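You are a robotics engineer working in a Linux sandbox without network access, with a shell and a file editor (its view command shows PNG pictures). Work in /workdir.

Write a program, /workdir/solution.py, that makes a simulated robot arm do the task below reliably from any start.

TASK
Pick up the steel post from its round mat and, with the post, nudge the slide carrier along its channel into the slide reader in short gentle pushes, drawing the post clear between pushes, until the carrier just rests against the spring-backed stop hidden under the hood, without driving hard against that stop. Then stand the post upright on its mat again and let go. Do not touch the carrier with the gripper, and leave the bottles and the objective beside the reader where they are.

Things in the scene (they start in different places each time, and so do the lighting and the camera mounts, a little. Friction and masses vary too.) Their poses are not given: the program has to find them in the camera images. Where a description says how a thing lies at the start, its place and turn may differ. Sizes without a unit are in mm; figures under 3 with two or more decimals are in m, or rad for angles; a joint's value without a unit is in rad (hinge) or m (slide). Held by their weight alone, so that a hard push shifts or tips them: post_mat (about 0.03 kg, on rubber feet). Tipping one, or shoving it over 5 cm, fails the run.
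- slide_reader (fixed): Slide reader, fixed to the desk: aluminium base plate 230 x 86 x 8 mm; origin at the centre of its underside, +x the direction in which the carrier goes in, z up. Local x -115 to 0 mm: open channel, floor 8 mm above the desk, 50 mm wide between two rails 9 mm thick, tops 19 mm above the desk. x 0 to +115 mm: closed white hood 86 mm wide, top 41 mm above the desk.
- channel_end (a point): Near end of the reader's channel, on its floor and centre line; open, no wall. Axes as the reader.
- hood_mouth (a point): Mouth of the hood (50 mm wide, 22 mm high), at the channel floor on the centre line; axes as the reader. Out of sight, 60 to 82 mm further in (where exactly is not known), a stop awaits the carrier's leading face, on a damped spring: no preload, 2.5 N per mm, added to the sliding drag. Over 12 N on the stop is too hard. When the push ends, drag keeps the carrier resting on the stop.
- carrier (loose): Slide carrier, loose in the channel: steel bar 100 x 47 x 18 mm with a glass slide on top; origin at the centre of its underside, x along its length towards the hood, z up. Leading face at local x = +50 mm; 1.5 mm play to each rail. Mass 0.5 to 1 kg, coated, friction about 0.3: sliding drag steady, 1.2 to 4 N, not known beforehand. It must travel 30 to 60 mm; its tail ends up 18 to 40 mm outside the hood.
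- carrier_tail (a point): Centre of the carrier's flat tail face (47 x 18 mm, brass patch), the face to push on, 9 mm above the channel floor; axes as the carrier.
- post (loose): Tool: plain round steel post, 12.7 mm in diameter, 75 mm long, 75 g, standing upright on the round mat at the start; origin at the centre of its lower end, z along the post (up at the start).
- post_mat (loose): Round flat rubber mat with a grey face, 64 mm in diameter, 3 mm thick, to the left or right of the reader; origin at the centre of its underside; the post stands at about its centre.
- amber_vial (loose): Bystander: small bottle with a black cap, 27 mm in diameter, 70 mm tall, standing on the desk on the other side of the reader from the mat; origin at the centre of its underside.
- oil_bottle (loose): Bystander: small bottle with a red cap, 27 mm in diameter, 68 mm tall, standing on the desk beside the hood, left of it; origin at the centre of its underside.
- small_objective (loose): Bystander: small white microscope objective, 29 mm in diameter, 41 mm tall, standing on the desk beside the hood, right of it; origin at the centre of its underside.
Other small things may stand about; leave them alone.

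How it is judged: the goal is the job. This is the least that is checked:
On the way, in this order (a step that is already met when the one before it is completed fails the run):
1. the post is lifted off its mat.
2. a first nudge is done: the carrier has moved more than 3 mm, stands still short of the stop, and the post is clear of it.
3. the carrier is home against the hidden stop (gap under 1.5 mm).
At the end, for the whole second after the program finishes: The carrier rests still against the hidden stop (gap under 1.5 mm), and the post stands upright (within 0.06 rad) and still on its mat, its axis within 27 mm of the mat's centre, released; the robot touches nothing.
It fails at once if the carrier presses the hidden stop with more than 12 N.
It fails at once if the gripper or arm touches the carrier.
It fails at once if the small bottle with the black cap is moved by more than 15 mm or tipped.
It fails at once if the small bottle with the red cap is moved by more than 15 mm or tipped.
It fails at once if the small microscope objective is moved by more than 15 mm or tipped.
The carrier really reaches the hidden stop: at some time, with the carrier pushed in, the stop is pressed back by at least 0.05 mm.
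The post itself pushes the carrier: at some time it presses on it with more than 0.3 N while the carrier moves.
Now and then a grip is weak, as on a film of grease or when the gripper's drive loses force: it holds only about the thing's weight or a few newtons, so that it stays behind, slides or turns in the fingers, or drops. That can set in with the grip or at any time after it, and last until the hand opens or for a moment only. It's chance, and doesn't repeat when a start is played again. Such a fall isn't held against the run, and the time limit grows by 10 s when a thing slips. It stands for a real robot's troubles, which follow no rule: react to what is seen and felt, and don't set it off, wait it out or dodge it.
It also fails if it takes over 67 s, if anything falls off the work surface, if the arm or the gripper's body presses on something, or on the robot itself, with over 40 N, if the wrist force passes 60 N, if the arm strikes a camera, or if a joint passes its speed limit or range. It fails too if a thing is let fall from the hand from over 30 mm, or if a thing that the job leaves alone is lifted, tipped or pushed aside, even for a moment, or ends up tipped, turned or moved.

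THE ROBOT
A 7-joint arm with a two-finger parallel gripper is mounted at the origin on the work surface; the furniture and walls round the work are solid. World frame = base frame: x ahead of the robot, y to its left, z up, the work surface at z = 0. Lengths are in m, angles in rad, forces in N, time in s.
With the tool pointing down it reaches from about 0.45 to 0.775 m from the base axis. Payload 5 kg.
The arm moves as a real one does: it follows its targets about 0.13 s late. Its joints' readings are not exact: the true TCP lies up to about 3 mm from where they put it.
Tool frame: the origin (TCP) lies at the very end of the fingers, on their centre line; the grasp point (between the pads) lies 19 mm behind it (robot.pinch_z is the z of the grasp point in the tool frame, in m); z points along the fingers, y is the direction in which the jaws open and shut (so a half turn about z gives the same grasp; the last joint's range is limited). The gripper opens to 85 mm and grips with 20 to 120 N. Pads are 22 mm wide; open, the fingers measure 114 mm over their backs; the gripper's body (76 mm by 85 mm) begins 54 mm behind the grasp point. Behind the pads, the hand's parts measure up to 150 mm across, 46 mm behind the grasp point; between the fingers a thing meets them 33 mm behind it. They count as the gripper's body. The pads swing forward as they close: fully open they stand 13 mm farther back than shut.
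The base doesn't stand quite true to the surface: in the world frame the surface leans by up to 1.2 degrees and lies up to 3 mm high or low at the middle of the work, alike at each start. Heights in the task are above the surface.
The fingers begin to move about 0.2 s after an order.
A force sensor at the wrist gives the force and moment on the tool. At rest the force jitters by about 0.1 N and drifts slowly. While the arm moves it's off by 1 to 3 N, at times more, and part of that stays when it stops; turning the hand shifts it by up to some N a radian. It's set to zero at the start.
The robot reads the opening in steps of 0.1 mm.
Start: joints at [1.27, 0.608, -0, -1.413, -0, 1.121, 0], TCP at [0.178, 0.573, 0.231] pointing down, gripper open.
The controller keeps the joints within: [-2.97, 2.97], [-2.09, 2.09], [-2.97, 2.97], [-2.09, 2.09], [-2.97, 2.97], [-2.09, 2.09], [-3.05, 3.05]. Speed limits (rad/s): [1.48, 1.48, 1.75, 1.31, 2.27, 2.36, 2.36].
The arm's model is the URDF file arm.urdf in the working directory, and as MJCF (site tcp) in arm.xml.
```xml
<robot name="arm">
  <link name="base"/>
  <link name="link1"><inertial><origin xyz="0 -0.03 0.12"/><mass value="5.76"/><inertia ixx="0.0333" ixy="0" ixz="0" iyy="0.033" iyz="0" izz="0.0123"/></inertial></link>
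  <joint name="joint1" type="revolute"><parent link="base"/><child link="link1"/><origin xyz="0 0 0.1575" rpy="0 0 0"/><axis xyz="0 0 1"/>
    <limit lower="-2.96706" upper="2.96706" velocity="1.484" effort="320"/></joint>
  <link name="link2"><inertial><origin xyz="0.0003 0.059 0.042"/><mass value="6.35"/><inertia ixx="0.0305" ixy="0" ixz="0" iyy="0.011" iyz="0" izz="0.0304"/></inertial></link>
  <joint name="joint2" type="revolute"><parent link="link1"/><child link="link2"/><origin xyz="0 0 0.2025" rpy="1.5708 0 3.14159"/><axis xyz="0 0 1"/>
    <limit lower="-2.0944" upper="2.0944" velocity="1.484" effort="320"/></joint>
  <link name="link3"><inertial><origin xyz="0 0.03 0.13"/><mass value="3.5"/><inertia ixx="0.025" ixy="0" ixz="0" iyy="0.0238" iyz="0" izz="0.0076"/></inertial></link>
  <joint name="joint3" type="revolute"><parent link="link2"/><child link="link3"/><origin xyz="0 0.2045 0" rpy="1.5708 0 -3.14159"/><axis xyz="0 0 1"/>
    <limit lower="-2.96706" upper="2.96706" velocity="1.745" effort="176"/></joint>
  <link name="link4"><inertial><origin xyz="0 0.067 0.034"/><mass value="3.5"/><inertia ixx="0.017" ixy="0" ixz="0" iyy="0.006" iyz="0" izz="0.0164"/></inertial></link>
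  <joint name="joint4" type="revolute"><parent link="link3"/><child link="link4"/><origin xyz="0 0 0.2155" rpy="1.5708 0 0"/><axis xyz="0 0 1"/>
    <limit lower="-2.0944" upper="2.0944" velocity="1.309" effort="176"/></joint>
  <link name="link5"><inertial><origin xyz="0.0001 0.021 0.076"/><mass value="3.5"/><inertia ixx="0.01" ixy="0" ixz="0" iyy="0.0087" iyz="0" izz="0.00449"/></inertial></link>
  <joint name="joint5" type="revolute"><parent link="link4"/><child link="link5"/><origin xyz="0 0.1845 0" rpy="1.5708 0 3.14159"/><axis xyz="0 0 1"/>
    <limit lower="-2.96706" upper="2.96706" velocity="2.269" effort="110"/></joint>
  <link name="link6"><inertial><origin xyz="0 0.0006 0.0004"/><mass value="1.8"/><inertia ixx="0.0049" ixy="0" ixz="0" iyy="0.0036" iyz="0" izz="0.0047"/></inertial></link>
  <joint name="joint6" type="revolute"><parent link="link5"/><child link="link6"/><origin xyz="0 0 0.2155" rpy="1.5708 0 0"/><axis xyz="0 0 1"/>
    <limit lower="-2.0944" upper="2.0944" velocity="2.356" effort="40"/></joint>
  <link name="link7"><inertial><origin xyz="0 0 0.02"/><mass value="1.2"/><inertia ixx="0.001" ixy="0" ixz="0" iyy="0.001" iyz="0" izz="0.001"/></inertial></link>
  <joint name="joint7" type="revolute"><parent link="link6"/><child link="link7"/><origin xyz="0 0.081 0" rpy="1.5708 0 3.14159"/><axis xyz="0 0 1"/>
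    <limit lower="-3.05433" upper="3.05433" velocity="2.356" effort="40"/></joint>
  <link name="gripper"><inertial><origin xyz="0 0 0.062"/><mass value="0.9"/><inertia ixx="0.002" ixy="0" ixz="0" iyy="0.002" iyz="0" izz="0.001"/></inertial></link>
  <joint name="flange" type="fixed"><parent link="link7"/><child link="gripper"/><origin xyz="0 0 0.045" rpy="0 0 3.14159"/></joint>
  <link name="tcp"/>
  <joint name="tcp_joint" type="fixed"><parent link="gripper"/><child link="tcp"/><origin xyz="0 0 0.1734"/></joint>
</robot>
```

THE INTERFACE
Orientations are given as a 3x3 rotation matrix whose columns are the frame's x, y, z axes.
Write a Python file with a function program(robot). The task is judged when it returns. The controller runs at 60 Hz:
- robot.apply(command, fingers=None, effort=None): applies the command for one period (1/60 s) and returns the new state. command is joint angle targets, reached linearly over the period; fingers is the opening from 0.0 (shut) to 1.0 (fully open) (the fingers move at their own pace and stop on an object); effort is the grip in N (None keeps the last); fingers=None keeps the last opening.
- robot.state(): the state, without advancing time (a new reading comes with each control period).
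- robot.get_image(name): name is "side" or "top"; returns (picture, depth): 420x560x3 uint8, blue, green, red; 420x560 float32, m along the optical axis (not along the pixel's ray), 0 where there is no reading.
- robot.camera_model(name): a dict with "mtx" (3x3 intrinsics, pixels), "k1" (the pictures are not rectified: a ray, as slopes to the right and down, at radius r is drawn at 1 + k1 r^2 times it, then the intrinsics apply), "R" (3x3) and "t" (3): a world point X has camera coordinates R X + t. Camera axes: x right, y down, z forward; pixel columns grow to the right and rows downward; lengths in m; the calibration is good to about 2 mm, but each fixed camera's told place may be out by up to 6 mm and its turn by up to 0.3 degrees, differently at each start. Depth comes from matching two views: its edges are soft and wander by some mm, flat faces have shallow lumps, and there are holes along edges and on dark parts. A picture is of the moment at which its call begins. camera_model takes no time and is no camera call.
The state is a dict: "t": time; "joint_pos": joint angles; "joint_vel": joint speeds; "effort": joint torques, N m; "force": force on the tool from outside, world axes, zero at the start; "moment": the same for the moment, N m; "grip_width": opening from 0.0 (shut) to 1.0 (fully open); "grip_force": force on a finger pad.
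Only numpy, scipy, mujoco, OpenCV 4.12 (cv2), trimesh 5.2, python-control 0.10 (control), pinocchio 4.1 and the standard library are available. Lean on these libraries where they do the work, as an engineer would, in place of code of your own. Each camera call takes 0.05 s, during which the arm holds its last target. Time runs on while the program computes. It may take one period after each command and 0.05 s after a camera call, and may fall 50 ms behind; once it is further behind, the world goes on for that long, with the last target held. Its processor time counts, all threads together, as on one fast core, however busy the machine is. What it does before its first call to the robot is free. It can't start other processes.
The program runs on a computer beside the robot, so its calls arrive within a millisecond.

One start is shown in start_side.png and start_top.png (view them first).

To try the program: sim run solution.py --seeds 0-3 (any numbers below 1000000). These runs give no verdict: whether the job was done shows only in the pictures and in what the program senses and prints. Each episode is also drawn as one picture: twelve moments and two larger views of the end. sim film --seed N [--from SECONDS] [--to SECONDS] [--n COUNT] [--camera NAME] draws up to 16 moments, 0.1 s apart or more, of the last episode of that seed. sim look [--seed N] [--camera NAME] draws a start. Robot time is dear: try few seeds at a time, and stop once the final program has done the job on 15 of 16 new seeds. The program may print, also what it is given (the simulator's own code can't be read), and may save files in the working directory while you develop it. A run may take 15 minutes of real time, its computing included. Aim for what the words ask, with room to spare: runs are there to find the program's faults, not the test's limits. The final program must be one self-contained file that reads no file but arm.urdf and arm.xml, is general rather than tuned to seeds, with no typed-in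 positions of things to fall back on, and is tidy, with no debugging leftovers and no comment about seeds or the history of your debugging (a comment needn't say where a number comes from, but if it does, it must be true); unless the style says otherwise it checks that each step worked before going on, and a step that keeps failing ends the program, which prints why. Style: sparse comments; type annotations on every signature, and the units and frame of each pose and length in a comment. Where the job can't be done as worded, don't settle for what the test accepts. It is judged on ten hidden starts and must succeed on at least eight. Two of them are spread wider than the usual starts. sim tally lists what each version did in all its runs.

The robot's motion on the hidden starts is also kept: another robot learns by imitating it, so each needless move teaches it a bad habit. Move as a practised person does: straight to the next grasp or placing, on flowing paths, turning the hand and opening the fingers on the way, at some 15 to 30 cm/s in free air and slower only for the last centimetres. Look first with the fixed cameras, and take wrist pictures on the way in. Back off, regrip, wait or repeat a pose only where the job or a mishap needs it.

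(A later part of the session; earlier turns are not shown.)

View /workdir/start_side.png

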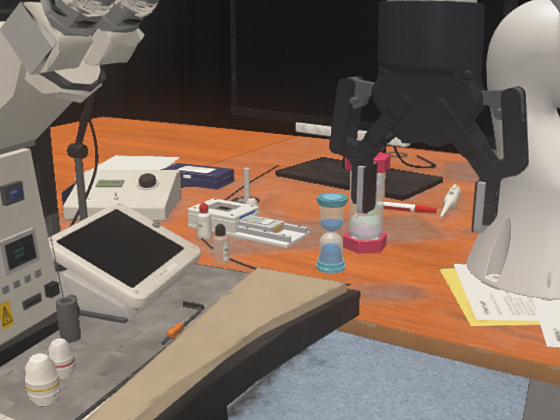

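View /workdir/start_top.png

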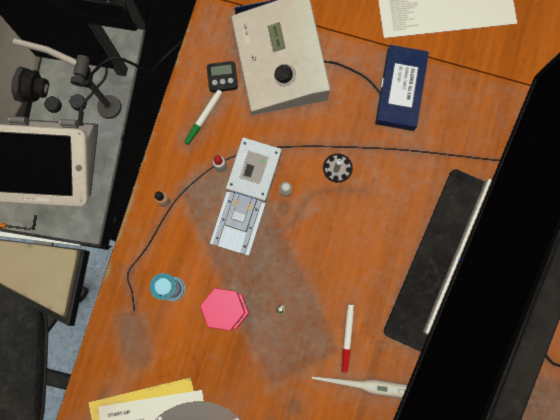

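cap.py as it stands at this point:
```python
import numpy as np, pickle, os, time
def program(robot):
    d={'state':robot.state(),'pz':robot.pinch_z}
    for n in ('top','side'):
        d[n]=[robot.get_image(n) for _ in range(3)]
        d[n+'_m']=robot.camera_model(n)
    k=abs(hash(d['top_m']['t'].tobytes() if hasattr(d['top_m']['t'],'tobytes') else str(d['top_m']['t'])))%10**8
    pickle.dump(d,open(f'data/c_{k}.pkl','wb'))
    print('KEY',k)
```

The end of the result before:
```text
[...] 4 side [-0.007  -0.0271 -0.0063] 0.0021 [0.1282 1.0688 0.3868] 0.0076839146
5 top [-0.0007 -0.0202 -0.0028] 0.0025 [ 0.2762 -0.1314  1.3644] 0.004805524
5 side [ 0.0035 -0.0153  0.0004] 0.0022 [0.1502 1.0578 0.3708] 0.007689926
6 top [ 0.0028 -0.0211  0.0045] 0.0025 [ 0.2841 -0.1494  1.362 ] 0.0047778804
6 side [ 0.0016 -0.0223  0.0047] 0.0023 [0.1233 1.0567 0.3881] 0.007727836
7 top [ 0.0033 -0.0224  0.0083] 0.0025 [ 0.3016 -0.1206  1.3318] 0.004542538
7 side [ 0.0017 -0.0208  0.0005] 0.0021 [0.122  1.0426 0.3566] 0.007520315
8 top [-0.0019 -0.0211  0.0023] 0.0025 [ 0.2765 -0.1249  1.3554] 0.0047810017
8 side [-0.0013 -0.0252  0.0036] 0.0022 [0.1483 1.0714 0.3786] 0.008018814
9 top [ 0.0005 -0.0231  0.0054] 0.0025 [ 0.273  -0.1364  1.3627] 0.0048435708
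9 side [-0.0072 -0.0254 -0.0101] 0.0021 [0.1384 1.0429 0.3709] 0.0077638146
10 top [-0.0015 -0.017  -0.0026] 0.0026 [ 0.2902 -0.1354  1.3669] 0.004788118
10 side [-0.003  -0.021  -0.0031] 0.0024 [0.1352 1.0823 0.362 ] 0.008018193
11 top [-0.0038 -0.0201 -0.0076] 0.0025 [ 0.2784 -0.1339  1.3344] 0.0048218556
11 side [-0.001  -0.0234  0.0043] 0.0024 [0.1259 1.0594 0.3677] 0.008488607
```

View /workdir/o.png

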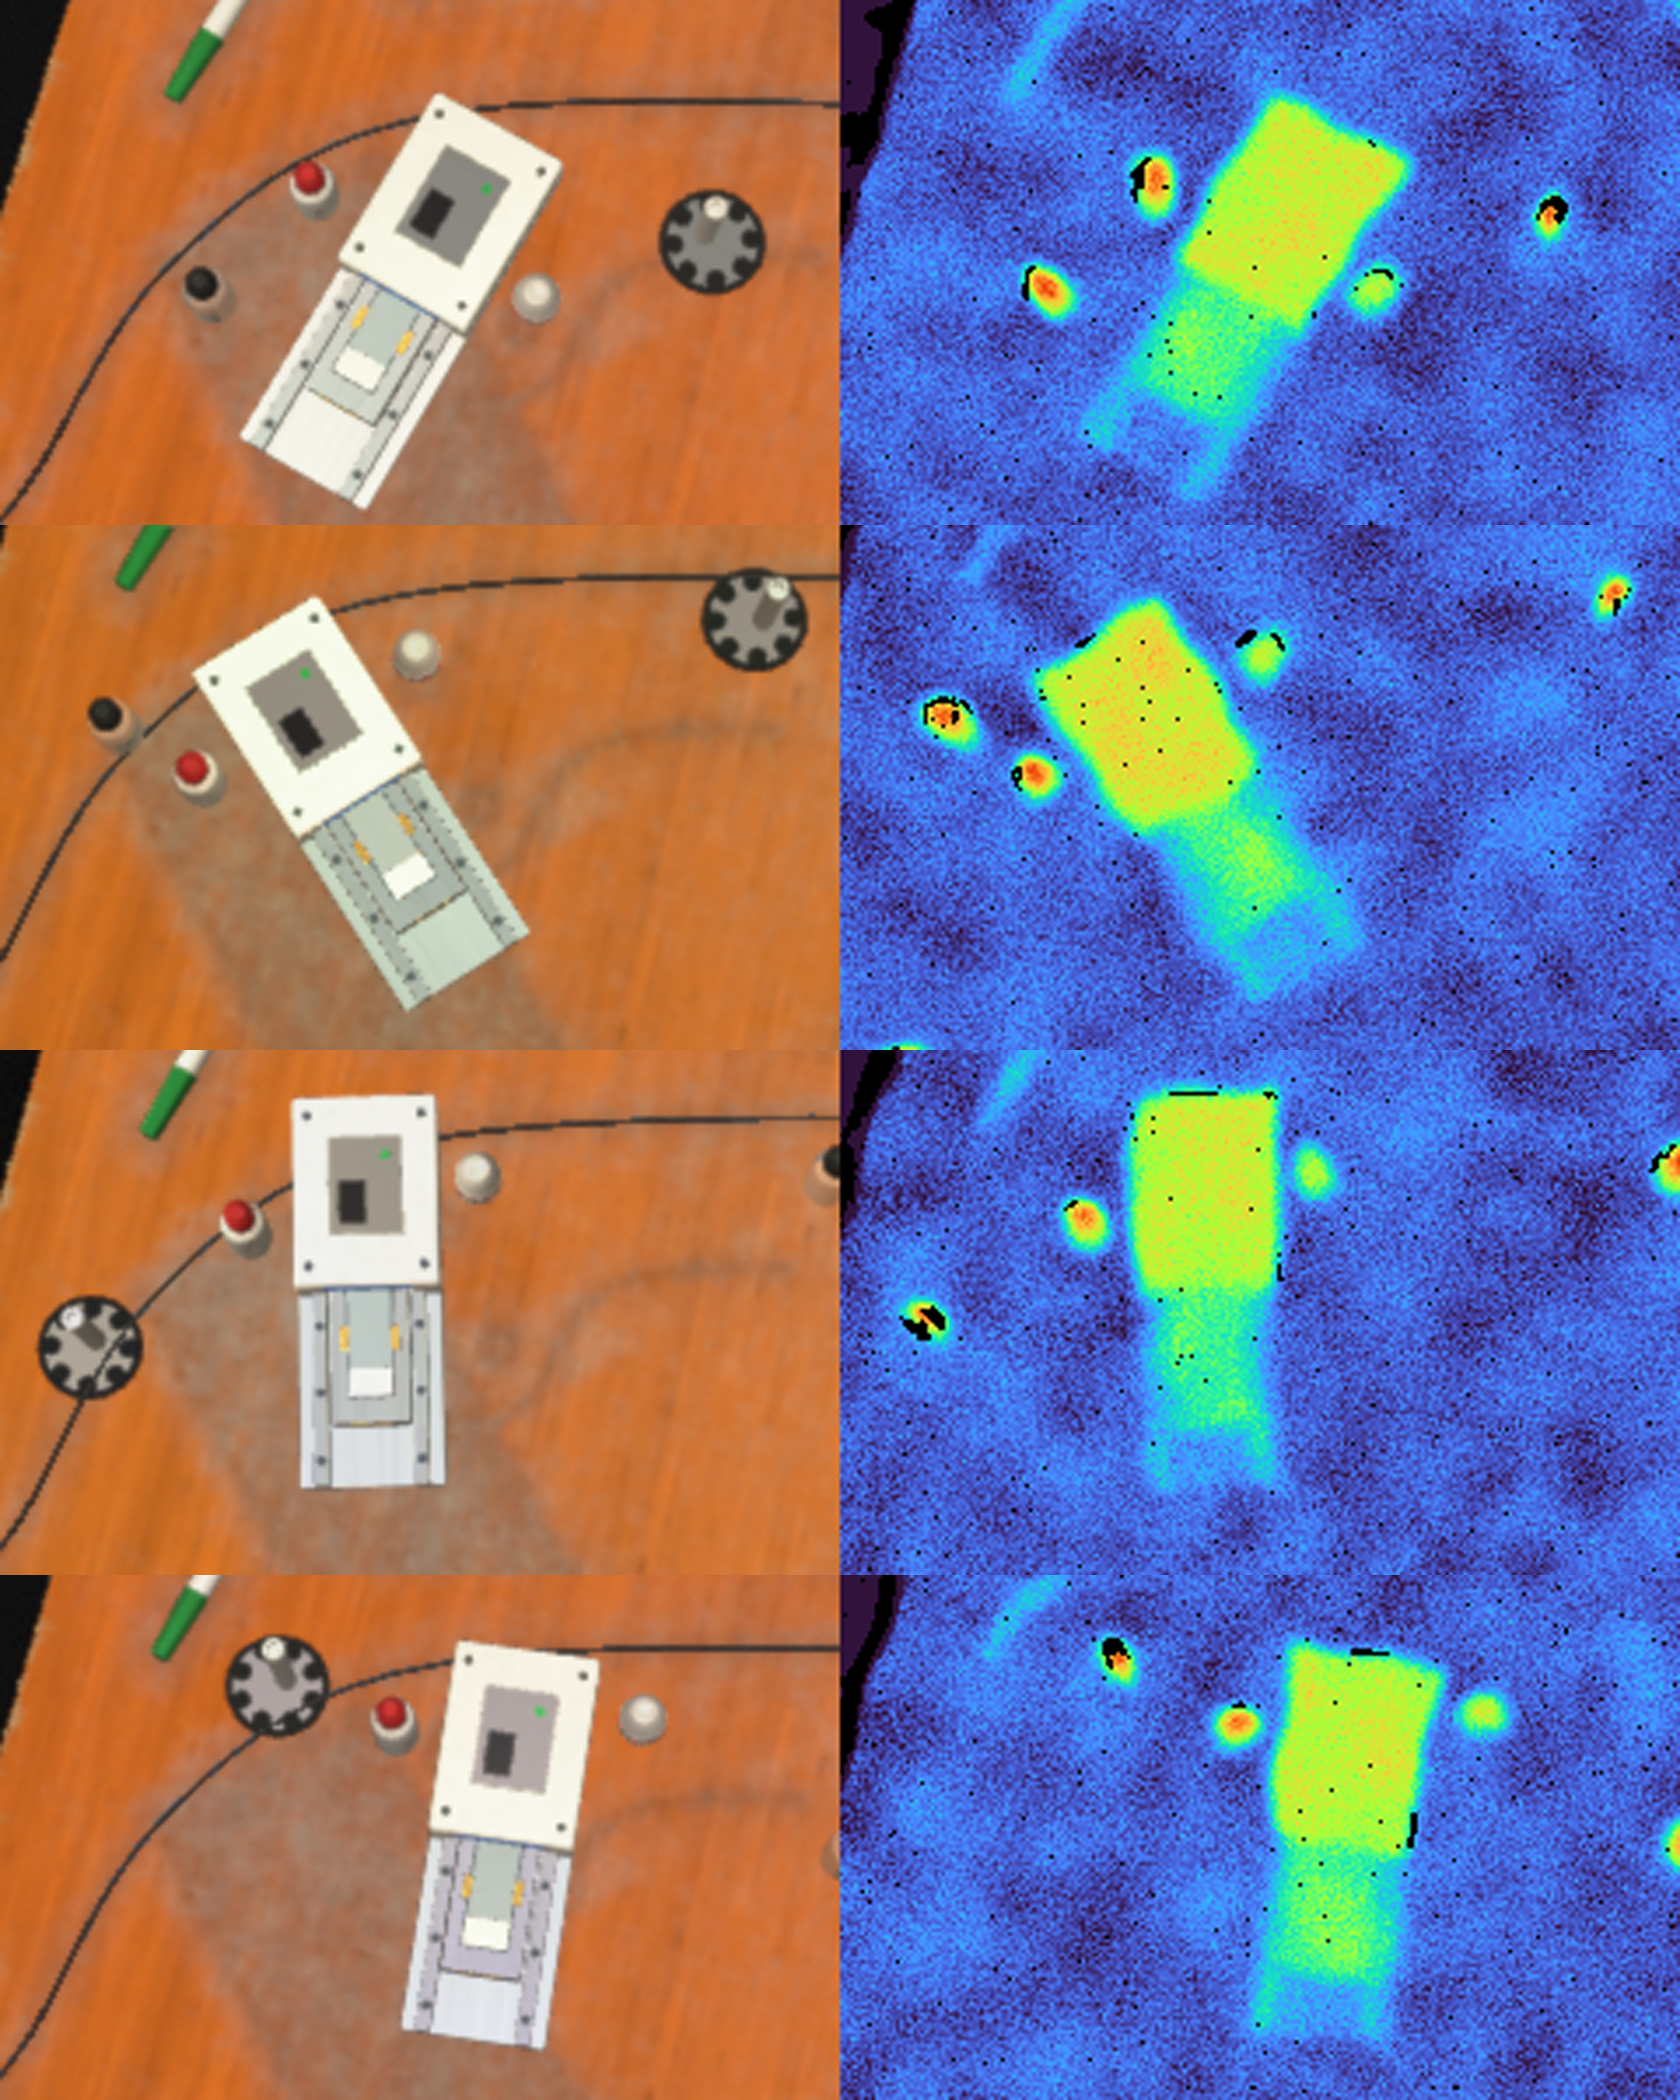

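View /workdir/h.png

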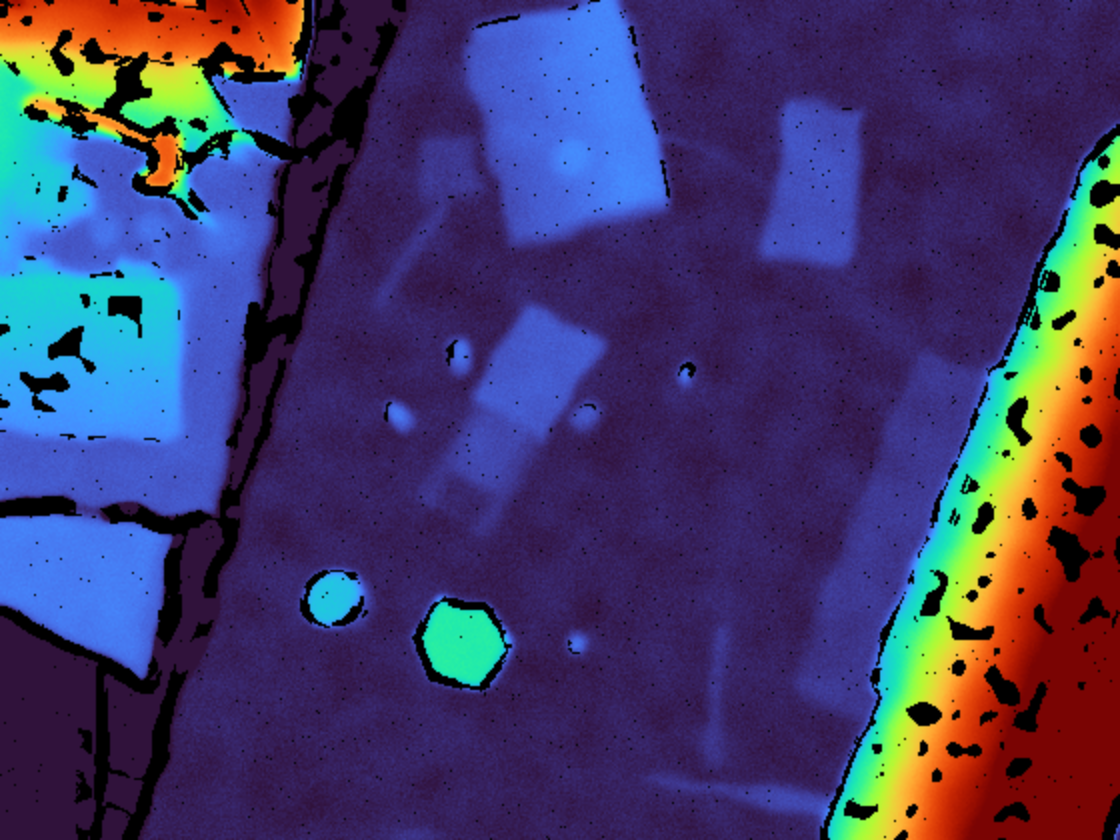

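```bash
cd /workdir; cat > p_vision.py <<'E'
"""Nudge the slide carrier home with the steel post, then stand the post back on its mat.

Lengths are in m, angles in rad, forces in N and times in s. Frames:
  world   the robot's base frame.
  desk    the world frame leant so that the work surface is z = 0 and z is its normal.
  reader  origin under the hood's mouth on the desk, +x into the hood, z up.
  tool    origin at the fingertips (TCP), z along the fingers, y across the jaws.
"""
from __future__ import annotations

from dataclasses import dataclass
from typing import Any, Callable

import cv2
import mujoco
import numpy as np
from scipy import ndimage
from scipy.interpolate import BSpline
from scipy.optimize import least_squares
from scipy.spatial.transform import Rotation

Array = np.ndarray

POST_LENGTH, POST_RADIUS = 0.075, 0.00635  # m
MAT_RADIUS, MAT_TOP = 0.032, 0.003  # m; heights are desk z
FLOOR_TOP, RAIL_TOP, CARRIER_TOP, HOOD_TOP = 0.008, 0.019, 0.026, 0.041  # m, desk z
READER_HALF_LENGTH, READER_HALF_WIDTH, CHANNEL_HALF_WIDTH = 0.115, 0.043, 0.025  # m, reader x, y, y
MAP_CORNER, MAP_SHAPE, CELL = np.array([0.15, -0.6]), (400, 600), 0.002  # m, desk xy; cells; m
UP = np.array([0.0, 0.0, 1.0])


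class StepFailed(Exception):
    """A step that cannot be completed; the message says why."""


def heading(yaw: float) -> Array:
    """Level unit vector at `yaw` (rad) from desk x."""
    return np.array([np.cos(yaw), np.sin(yaw), 0.0])


def at_height(point: Array, z: float) -> Array:
    """`point` moved to height `z` (both m, desk frame)."""
    return np.array([point[0], point[1], z])


class Camera:
    """A fixed camera; points are in m in the frame that `rot` and `origin` refer to."""

    def __init__(self, model: dict[str, Any]) -> None:
        self.mtx, self.k1 = np.array(model["mtx"]), float(model["k1"])
        self.rot = np.array(model["R"])
        self.origin = -self.rot.T @ np.array(model["t"])  # m, world until rebased
        rows, cols = np.mgrid[:420, :560].astype(np.float32)
        slopes = cv2.undistortPoints(np.dstack([cols, rows]).reshape(-1, 1, 2), self.mtx,
                                     np.array([self.k1, 0, 0, 0])).reshape(420, 560, 2)
        self.rays = np.dstack([slopes, np.ones_like(rows)])

    def rebase(self, axes: Array, origin: Array) -> None:
        """Work from now on in the frame with these axes and origin (m, present frame)."""
        self.rot, self.origin = self.rot @ axes, (self.origin - origin) @ axes

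    def project(self, points: Array) -> Array:
        local = (points - self.origin) @ self.rot.T
        slopes = local[..., :2] / local[..., 2:]
        slopes = slopes * (1 + self.k1 * (slopes[..., :1] ** 2 + slopes[..., 1:] ** 2))
        return slopes * np.diag(self.mtx)[:2] + self.mtx[:2, 2]

    def sample(self, image: Array, points: Array) -> Array:
        """Image values at a 2-D grid of points."""
        pixels = self.project(points).astype(np.float32)
        return cv2.remap(image.astype(np.float32), pixels, None, cv2.INTER_LINEAR, borderMode=cv2.BORDER_REPLICATE)

    def cloud(self, depth: Array) -> Array:
        """One point per pixel; NaN where there is no reading."""
        return (self.rays * np.where(depth > 0, depth, np.nan)[..., None]) @ self.rot + self.origin


def fit_desk(cloud: Array) -> tuple[Array, Array]:
    """Axes of the work surface and its point at the middle of the work (m, world)."""
    points = cloud[::4, ::4].reshape(-1, 3)
    reach = np.hypot(points[:, 0], points[:, 1])
    points = points[(reach > 0.3) & (reach < 0.9) & (np.abs(points[:, 2]) < 0.03)]
    if len(points) < 500:
        raise StepFailed("the top camera does not see the desk")
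    middle = np.median(points, axis=0)
    design = np.c_[points[:, :2] - middle[:2], np.ones(len(points))]
    plane = np.array([0.0, 0.0, middle[2]])
    for band in (0.015, 0.008, 0.006, 0.006, 0.006):
        near = np.abs(design @ plane - points[:, 2]) < band
        plane = np.linalg.lstsq(design[near], points[near, 2], rcond=None)[0]
    return Rotation.from_rotvec([plane[1], -plane[0], 0.0]).as_matrix(), at_height(middle, plane[2])


def map_points(z: float) -> Array:
    """Centres of the map's cells at height `z` (m, desk frame)."""
    cells = np.moveaxis(np.indices(MAP_SHAPE), 0, -1)
    return np.dstack([MAP_CORNER + CELL * cells, np.full(MAP_SHAPE, z)])


def height_map(cloud: Array) -> Array:
    """Mean height (m, desk z) in each cell of the map; 0 where nothing is seen."""
    points = cloud[np.isfinite(cloud[..., 2])]
    cells = np.rint((points[:, :2] - MAP_CORNER) / CELL).astype(int)
    inside = np.all((cells >= 0) & (cells < MAP_SHAPE), axis=1)
    index = np.ravel_multi_index(cells[inside].T, MAP_SHAPE)
    total, count = (cv2.GaussianBlur(np.bincount(index, weights, np.prod(MAP_SHAPE)).reshape(MAP_SHAPE), (0, 0), 0.8)
                    for weights in (points[inside, 2], np.ones(len(index))))
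    return total / np.maximum(count, 0.02)


@dataclass
class Reader:
    origin: Array  # m, desk frame
    yaw: float  # rad, from desk x to reader x

    @property
    def axes(self) -> Array:
        return Rotation.from_euler("z", self.yaw).as_matrix()

    def to_desk(self, local: Array) -> Array:
        """Reader frame to desk frame (m)."""
        return np.asarray(local) @ self.axes.T + self.origin

    def to_local(self, point: Array) -> Array:
        """Desk frame to reader frame (m)."""
        return (point - self.origin) @ self.axes


def match_reader(heights: Array) -> Reader:
    """Rough pose of the reader, from its stepped shape in the height map."""
    coarse = np.clip(heights[::2, ::2], -0.02, 0.06).astype(np.float32)
    half = 34
    dx, dy = np.mgrid[-half:half + 1, -half:half + 1] * 2 * CELL
    fits = []
    for yaw in np.radians(np.arange(-96, 97, 6)):
        x, y = dx * np.cos(yaw) + dy * np.sin(yaw), np.abs(dy * np.cos(yaw) - dx * np.sin(yaw))
        shape = np.select([(np.abs(x) > READER_HALF_LENGTH) | (y > READER_HALF_WIDTH), x > 0, y > 0.034,
                           y > CHANNEL_HALF_WIDTH, x > -0.075],
                          [0.0, HOOD_TOP, FLOOR_TOP, RAIL_TOP, CARRIER_TOP], FLOOR_TOP).astype(np.float32)
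        mask = ((np.abs(x) < READER_HALF_LENGTH + 0.01) & (y < READER_HALF_WIDTH + 0.012)).astype(np.float32)
        cost, _, (col, row), _ = cv2.minMaxLoc(cv2.matchTemplate(coarse, shape, cv2.TM_SQDIFF, mask=mask))
        fits.append((np.sqrt(cost / mask.sum()), row + half, col + half, yaw))
    misfit, row, col, yaw = min(fits)
    if misfit > 0.010:
        raise StepFailed("the slide reader is not in view")
    return Reader(at_height(MAP_CORNER + 2 * CELL * np.array([row, col]), 0.0), yaw)


def refine_reader(camera: Camera, picture: Array, reader: Reader) -> Reader:
    """Fit the outline of the hood and the base plate to the picture's edges."""
    outline = [((x, side * READER_HALF_WIDTH, HOOD_TOP if x > 0 else FLOOR_TOP), (0, side, 0))
               for side in (-1, 1) for x in np.linspace(-0.105, 0.105, 22) if abs(x) > 0.01]
    outline += [((end * READER_HALF_LENGTH, y, HOOD_TOP if end > 0 else FLOOR_TOP), (end, 0, 0))
                for end in (-1, 1) for y in np.linspace(-0.035, 0.035, 10)]
    points, normals = np.array(outline).transpose(1, 0, 2)  # m, reader frame
    design = np.c_[normals[:, :2], np.cross(points, normals)[:, 2]]
    whiteness = picture.min(axis=2)
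    for span in (0.012, 0.006, 0.004):
        steps = np.arange(-span, span, 0.00025)
        profiles = camera.sample(whiteness, reader.to_desk(points[:, None] + steps[:, None] * normals[:, None]))
        offsets = steps[ndimage.gaussian_filter1d(profiles, 4, axis=1, order=1).argmin(axis=1)]
        shift = least_squares(lambda p: design @ p - offsets, np.zeros(3), loss="soft_l1", f_scale=0.0005).x
        reader = Reader(reader.to_desk(at_height(shift, 0.0)), reader.yaw + shift[2])
    return reader


def find_tail(cloud: Array, reader: Reader) -> float:
    """Where the carrier's tail face is (m, reader x), from the step in the channel."""
    local = reader.to_local(cloud.reshape(-1, 3))
    local = local[(np.abs(local[:, 1]) < 0.017) & (local[:, 0] > -READER_HALF_LENGTH) & (local[:, 0] < -0.008)]
    tails = np.arange(-0.108, -0.012, 0.0005)
    model = np.interp(local[:, 0] - tails[:, None], [-0.003, 0.003], [FLOOR_TOP, CARRIER_TOP])
    return float(tails[np.var(model - local[:, 2], axis=1).argmin()])


def find_mat(camera: Camera, picture: Array, heights: Array) -> Array:
    """Centre of the mat's face (m, desk frame): a flat colourless disc with a dark rim."""
    flat = camera.sample(picture, map_points(MAT_TOP))
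    value = flat.max(axis=2)
    half = 21
    radius = np.hypot(*np.mgrid[-half:half + 1, -half:half + 1]) * CELL
    rim = (radius < MAT_RADIUS) & (radius > 0.024)
    score = (cv2.matchTemplate(value, (~rim).astype(np.float32), cv2.TM_CCOEFF_NORMED)
             + cv2.matchTemplate(value - flat.min(axis=2), (radius > MAT_RADIUS).astype(np.float32),
                                 cv2.TM_CCOEFF_NORMED)) / 2
    rim_height = cv2.matchTemplate(np.abs(heights).astype(np.float32), (rim / rim.sum()).astype(np.float32), cv2.TM_CCORR)
    _, best, _, (col, row) = cv2.minMaxLoc(np.where(rim_height < 0.012, score, 0))
    if best < 0.5:
        raise StepFailed("the mat is not in view")
    centre = at_height(MAP_CORNER + CELL * (np.array([row, col]) + half), MAT_TOP)
    spokes = np.array([heading(a) for a in np.linspace(0, 2 * np.pi, 48, endpoint=False)])
    steps = MAT_RADIUS + np.arange(-0.006, 0.006, 0.00025)
    profiles = camera.sample(picture.max(axis=2), centre + steps[:, None] * spokes[:, None])
    edge = steps[ndimage.gaussian_filter1d(profiles, 4, axis=1, order=1).argmax(axis=1)]
    fit = least_squares(lambda p: spokes[:, :2] @ p[:2] + p[2] - edge, [0, 0, MAT_RADIUS], loss="soft_l1", f_scale=0.0003)
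    return centre + at_height(fit.x, 0.0)


def find_standing_post(camera: Camera, picture: Array, near: Array, span: float) -> Array:
    """Foot of the upright post within `span` of `near` (m, desk frame): a bright end on a shaded shaft."""
    steps = np.arange(-span, span, 0.0005)
    feet = near + np.stack(np.meshgrid(steps, steps, [0.0]), axis=-1).reshape(-1, 1, 3)
    ring = np.array([heading(a) for a in np.linspace(0, 2 * np.pi, 12, endpoint=False)])
    top = POST_LENGTH * UP
    end, halo, shaft = (camera.sample(picture.min(axis=2), feet + offsets).mean(axis=1) for offsets in
                        (top + 0.7 * POST_RADIUS * ring, top + 1.35 * POST_RADIUS * ring,
                         np.linspace(0, 0.4, 6)[:, None] * top))
    return feet[np.argmax(end - 0.7 * halo - 0.3 * shaft), 0]
E
cat > t1.py <<'E'
from p_vision import *
import pickle,time
np.set_printoptions(precision=4,suppress=True)
cv2.setNumThreads(1)
T=[];M=[]
for i in range(12):
    d=pickle.load(open(f'data/s{i}.pkl','rb'));t0=time.process_time()
    c=Camera(d['top_m']);im,dp=d['top'][0]
    A,o=fit_desk(c.cloud(dp));c.rebase(A,o-A@at_height(o,0));P=c.cloud(dp);H=height_map(P)
    r0=match_reader(H);r=refine_reader(c,im,r0);tail=find_tail(P,r);m=find_mat(c,im,H);p=find_standing_post(c,im,m,.012)
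    print(i,o,r.origin,round(r.yaw,3),r.origin-r0.origin,round(tail,4),m,p-m,round(time.process_time()-t0,2))
    x,y=np.mgrid[.13:-.13:-.0005,.065:-.065:-.0005];v=c.sample(im,r.to_desk(np.dstack([x,y,x*0+.026]))).astype('u1')
    cv2.line(v,(0,int((.13-tail)/.0005)),(100,int((.13-tail)/.0005)),(0,0,255));cv2.line(v,(130,0),(130,520),(0,255,0));T.append(v)
    x,y=np.mgrid[.052:-.052:-.0004,.052:-.052:-.0004];v=c.sample(im,p+np.dstack([x,y,x*0+.075])).astype('u1');cv2.circle(v,(130,130),16,(0,0,255));M.append(v)
cv2.imwrite('o.png',np.vstack([np.hstack(T[:6]),np.hstack(M[:6]),np.hstack(T[6:]),np.hstack(M[6:])]))
E
OMP_NUM_THREADS=1 python3 t1.py
```

View /workdir/o.png

```text
0 [ 0.4983 -0.2071  0.0045] [ 0.5304 -0.0881  0.    ] -0.522 [-0.0036 -0.0001  0.    ] -0.0705 [ 0.5697 -0.2705  0.003 ] [0.0045 0.0045 0.    ] 0.28
1 [ 0.4943 -0.1976 -0.0004] [ 0.5119 -0.083   0.    ] 0.552 [-0.0021 -0.003   0.    ] -0.0745 [ 0.6214 -0.3162  0.003 ] [-0.0005 -0.005   0.    ] 0.24
2 [ 0.4934 -0.2148  0.0061] [ 0.5527 -0.0807  0.    ] -0.003 [-0.0053 -0.0007  0.    ] -0.0815 [0.5276 0.0876 0.003 ] [ 0.0045 -0.0035  0.    ] 0.25
3 [ 0.503  -0.1898 -0.0034] [ 0.5313 -0.1588  0.    ] -0.16 [-0.0027  0.0012  0.    ] -0.0785 [ 0.6344 -0.0243  0.003 ] [ 0.004 -0.006  0.   ] 0.26
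4 [ 0.5097 -0.1689 -0.0071] [ 0.6025 -0.1558  0.    ] -0.258 [0.0005 0.0002 0.    ] -0.0795 [ 0.5745 -0.3045  0.003 ] [ 0.0065 -0.0025  0.    ] 0.3
5 [ 0.4933 -0.1994 -0.0006] [ 0.5978 -0.1358  0.    ] -0.133 [-0.0042  0.0002  0.    ] -0.081 [ 0.5827 -0.4026  0.003 ] [0.006 0.003 0.   ] 0.26
6 [ 0.4873 -0.2204  0.0071] [ 0.5325 -0.1063  0.    ] 0.284 [-0.0015  0.0017  0.    ] -0.0695 [ 0.4361 -0.2824  0.003 ] [ 0.0055 -0.003   0.    ] 0.25
7 [ 0.4902 -0.1972  0.0102] [ 0.5707 -0.1904  0.    ] -0.346 [-0.0033  0.0016  0.    ] -0.0725 [ 0.4463 -0.3082  0.003 ] [0.006 0.    0.   ] 0.24
8 [ 0.4919 -0.2121  0.0049] [ 0.5553 -0.1782  0.    ] 0.038 [-0.0067 -0.0022  0.    ] -0.0745 [ 0.5417 -0.3295  0.003 ] [-0.001  0.001  0.   ] 0.25
9 [ 0.4967 -0.1862  0.0074] [ 0.4999 -0.2917  0.    ] -0.339 [-0.0061  0.0043  0.    ] -0.069 [0.5138 0.0329 0.003 ] [0.0005 0.005  0.    ] 0.31
10 [ 0.4917 -0.1964 -0.0008] [ 0.5243 -0.1914  0.    ] -0.326 [-0.0017  0.0006  0.    ] -0.066 [ 0.4879 -0.3768  0.003 ] [ 0.0015 -0.0025  0.    ] 0.25
11 [ 0.5018 -0.1682 -0.0056] [ 0.5335 -0.2055  0.    ] -0.164 [-0.0045  0.0025  0.    ] -0.069 [ 0.5193 -0.3797  0.003 ] [0.003  0.0045 0.    ] 0.31
```

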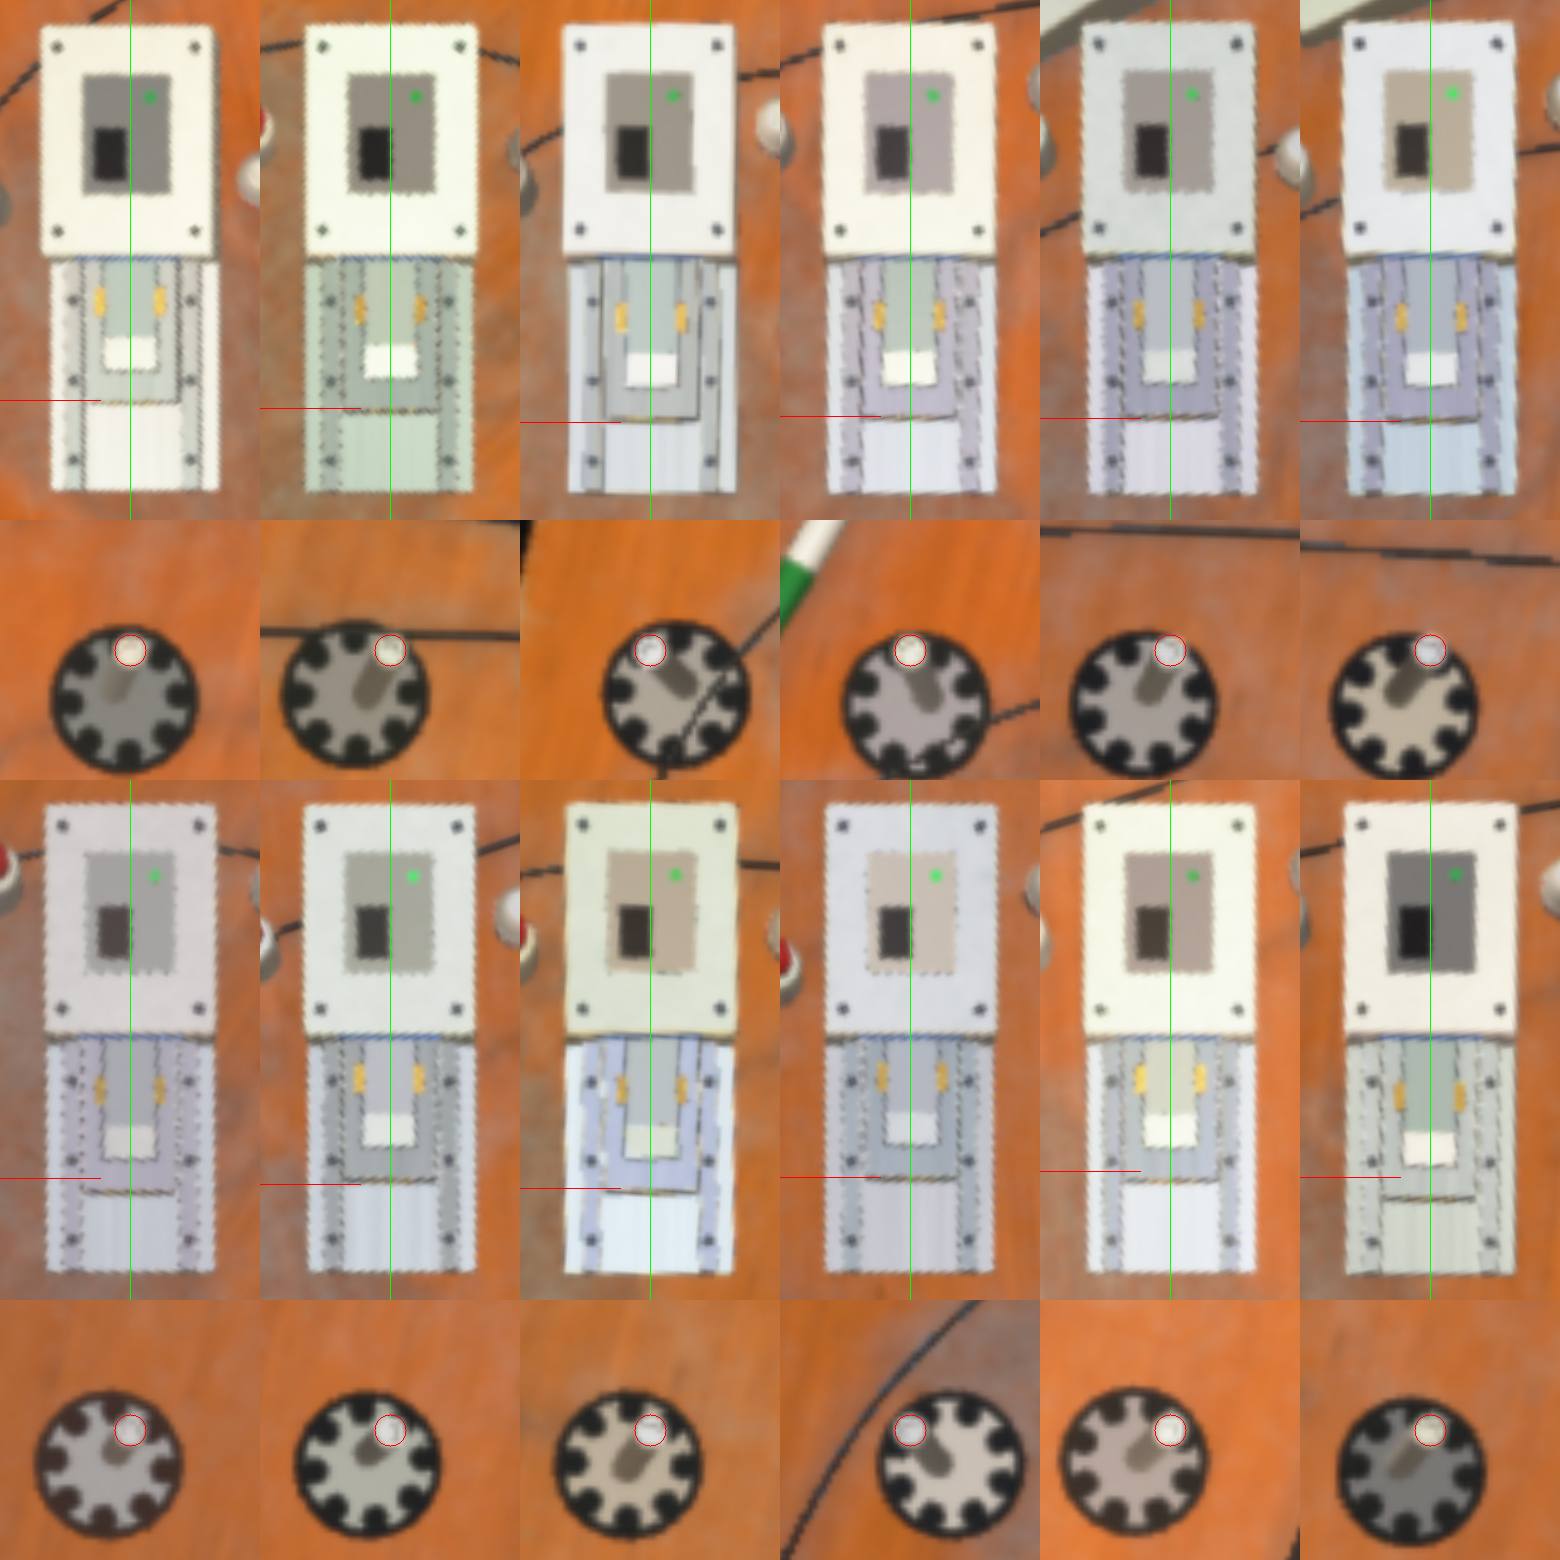

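```bash
cd /workdir; python3 - <<'E'
s=open('p_vision.py').read()
s=s.replace('''def find_tail(cloud: Array, reader: Reader) -> float:
    """Where the carrier's tail face is (m, reader x), from the step in the channel."""''','''def find_tail(camera: Camera, picture: Array, cloud: Array, reader: Reader) -> float:
    """Where the carrier's tail face is (m, reader x): the shaded line at the step in the channel."""''')
s=s.replace('''    return float(tails[np.var(model - local[:, 2], axis=1).argmin()])
''','''    step = tails[np.var(model - local[:, 2], axis=1).argmin()]
    grid = np.stack(np.meshgrid(tails, np.linspace(-0.02, 0.02, 21), [(FLOOR_TOP + CARRIER_TOP) / 2]), axis=-1)
    profile = camera.sample(picture[..., 0], reader.to_desk(grid[:, :, 0])).mean(axis=0)
    shade = ndimage.black_tophat(profile, 14)
    return float(tails[np.argmax(shade * (np.abs(tails - step) < 0.016))])
''')
open('p_vision.py','w').write(s)
E
cat > cap2.py <<'E'
import sys; sys.path.insert(0,'/workdir')
from p_vision import *
import pickle
M=mujoco.MjModel.from_xml_path('arm.xml');Dd=mujoco.MjData(M)
def fk(q):
    Dd.qpos[:]=q;mujoco.mj_kinematics(M,Dd);mujoco.mj_comPos(M,Dd);return Dd.site_xpos[0].copy(),Dd.site_xmat[0].reshape(3,3).copy()
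def ik(p,R,q):
    q=q.copy();J=np.zeros((6,7));f=[0,1,3,4,5,6]
    for _ in range(3):
        a,B=fk(q);mujoco.mj_jacSite(M,Dd,J[:3],J[3:],0)
        q[f]+=np.linalg.solve(J[:,f],np.r_[p-a,cv2.Rodrigues(R@B.T)[0].ravel()])
    return q
def program(robot):
    d={n+'_m':robot.camera_model(n) for n in('top','side')};d['shots']=[];log=[]
    def shot():d['shots'].append((robot.state(),robot.get_image('top'),robot.get_image('side')))
    shot();c=Camera(d['top_m']);im,dp=d['shots'][0][1]
    A,o=fit_desk(c.cloud(dp));o=o-A@at_height(o,0);c.rebase(A,o);P=c.cloud(dp);H=height_map(P)
    m=find_mat(c,im,H);p=A@find_standing_post(c,im,m,.012)+o
    q=robot.state()['joint_pos'].copy()
    def go(t,yaw,T,f):
        nonlocal q
        a,B=fk(q);R=np.c_[np.cross(heading(yaw),-UP),heading(yaw),-UP];w=Rotation.from_matrix(R@B.T).as_rotvec()
        for u in np.r_[np.linspace(0,1,int(T*60)),np.ones(30)]:
            s=u**3*(10-15*u+6*u*u);q=ik(a+s*(t-a),Rotation.from_rotvec(w*s).as_matrix()@B,q);log.append((q,robot.apply(q,f)))
    print(fk(q)[1])
    go(np.array([.42,.2,.22]),.3,2.2,1.);shot()
    go(p+[0,0,.2],.3,2,.6);shot()
    go(p+[0,0,.09],1.9,2,.6);shot()
    d['log']=log;k=int(abs(d['top_m']['t'][0])*1e8);print('KEY',k)
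    pickle.dump(d,open(f'data/c_{k}.pkl','wb'))
E
sim run cap2.py --seeds 0-2 | tee o.txt; awk '/^seed/{s=$2;sub(":","",s)} /KEY/{print "mv data/c_"$2".pkl data/h"s".pkl"}' o.txt | sh
python3 - <<'E'
import pickle,cv2,numpy as np
R=[]
for i in(0,2):
    d=pickle.load(open(f'data/h{i}.pkl','rb'))
    for k in(1,2):R.append(np.hstack([s[k][0] for s in d['shots'][1:]]))
cv2.imwrite('o.png',np.vstack(R))
E
```

View /workdir/o.png

```text
seed 0: ran (9.48 s, 0.08 s of it while the program computed)
  peaks (forces smoothed over 0.04 s; joint_speed as a share of its limit): {'wrist_N': 1.48, 'joint_speed': 0.61}
  printed:
    [[ 2.96269434e-01  9.55104404e-01 -1.01521284e-06]
     [ 9.55104404e-01 -2.96269434e-01  9.34107101e-06]
     [ 8.62092152e-06 -3.73710807e-06 -1.00000000e+00]]
    KEY 15126687
seed 1: ran (9.48 s, 0.08 s of it while the program computed)
  peaks (forces smoothed over 0.04 s; joint_speed as a share of its limit): {'wrist_N': 1.69, 'joint_speed': 0.77}
  printed:
    [[ 2.96300464e-01  9.55094778e-01 -1.74482930e-06]
     [ 9.55094778e-01 -2.96300464e-01 -1.22662204e-05]
     [-1.22323968e-05  1.96800945e-06 -1.00000000e+00]]
    KEY 15754665
seed 2: ran (9.49 s, 0.09 s of it while the program computed)
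  peaks (forces smoothed over 0.04 s; joint_speed as a share of its limit): {'wrist_N': 1.11, 'joint_speed': 0.63}
  printed:
    [[ 2.96261737e-01  9.55106792e-01  2.90802794e-07]
     [ 9.55106792e-01 -2.96261737e-01  6.00446319e-06]
     [ 5.82105731e-06 -1.50114497e-06 -1.00000000e+00]]
    KEY 14679346
seed 0 drawn, picture: /workdir/pics/film_15_0.png
seed 1 drawn, picture: /workdir/pics/film_15_1.png
seed 2 drawn, picture: /workdir/pics/film_15_2.png
3 run
```

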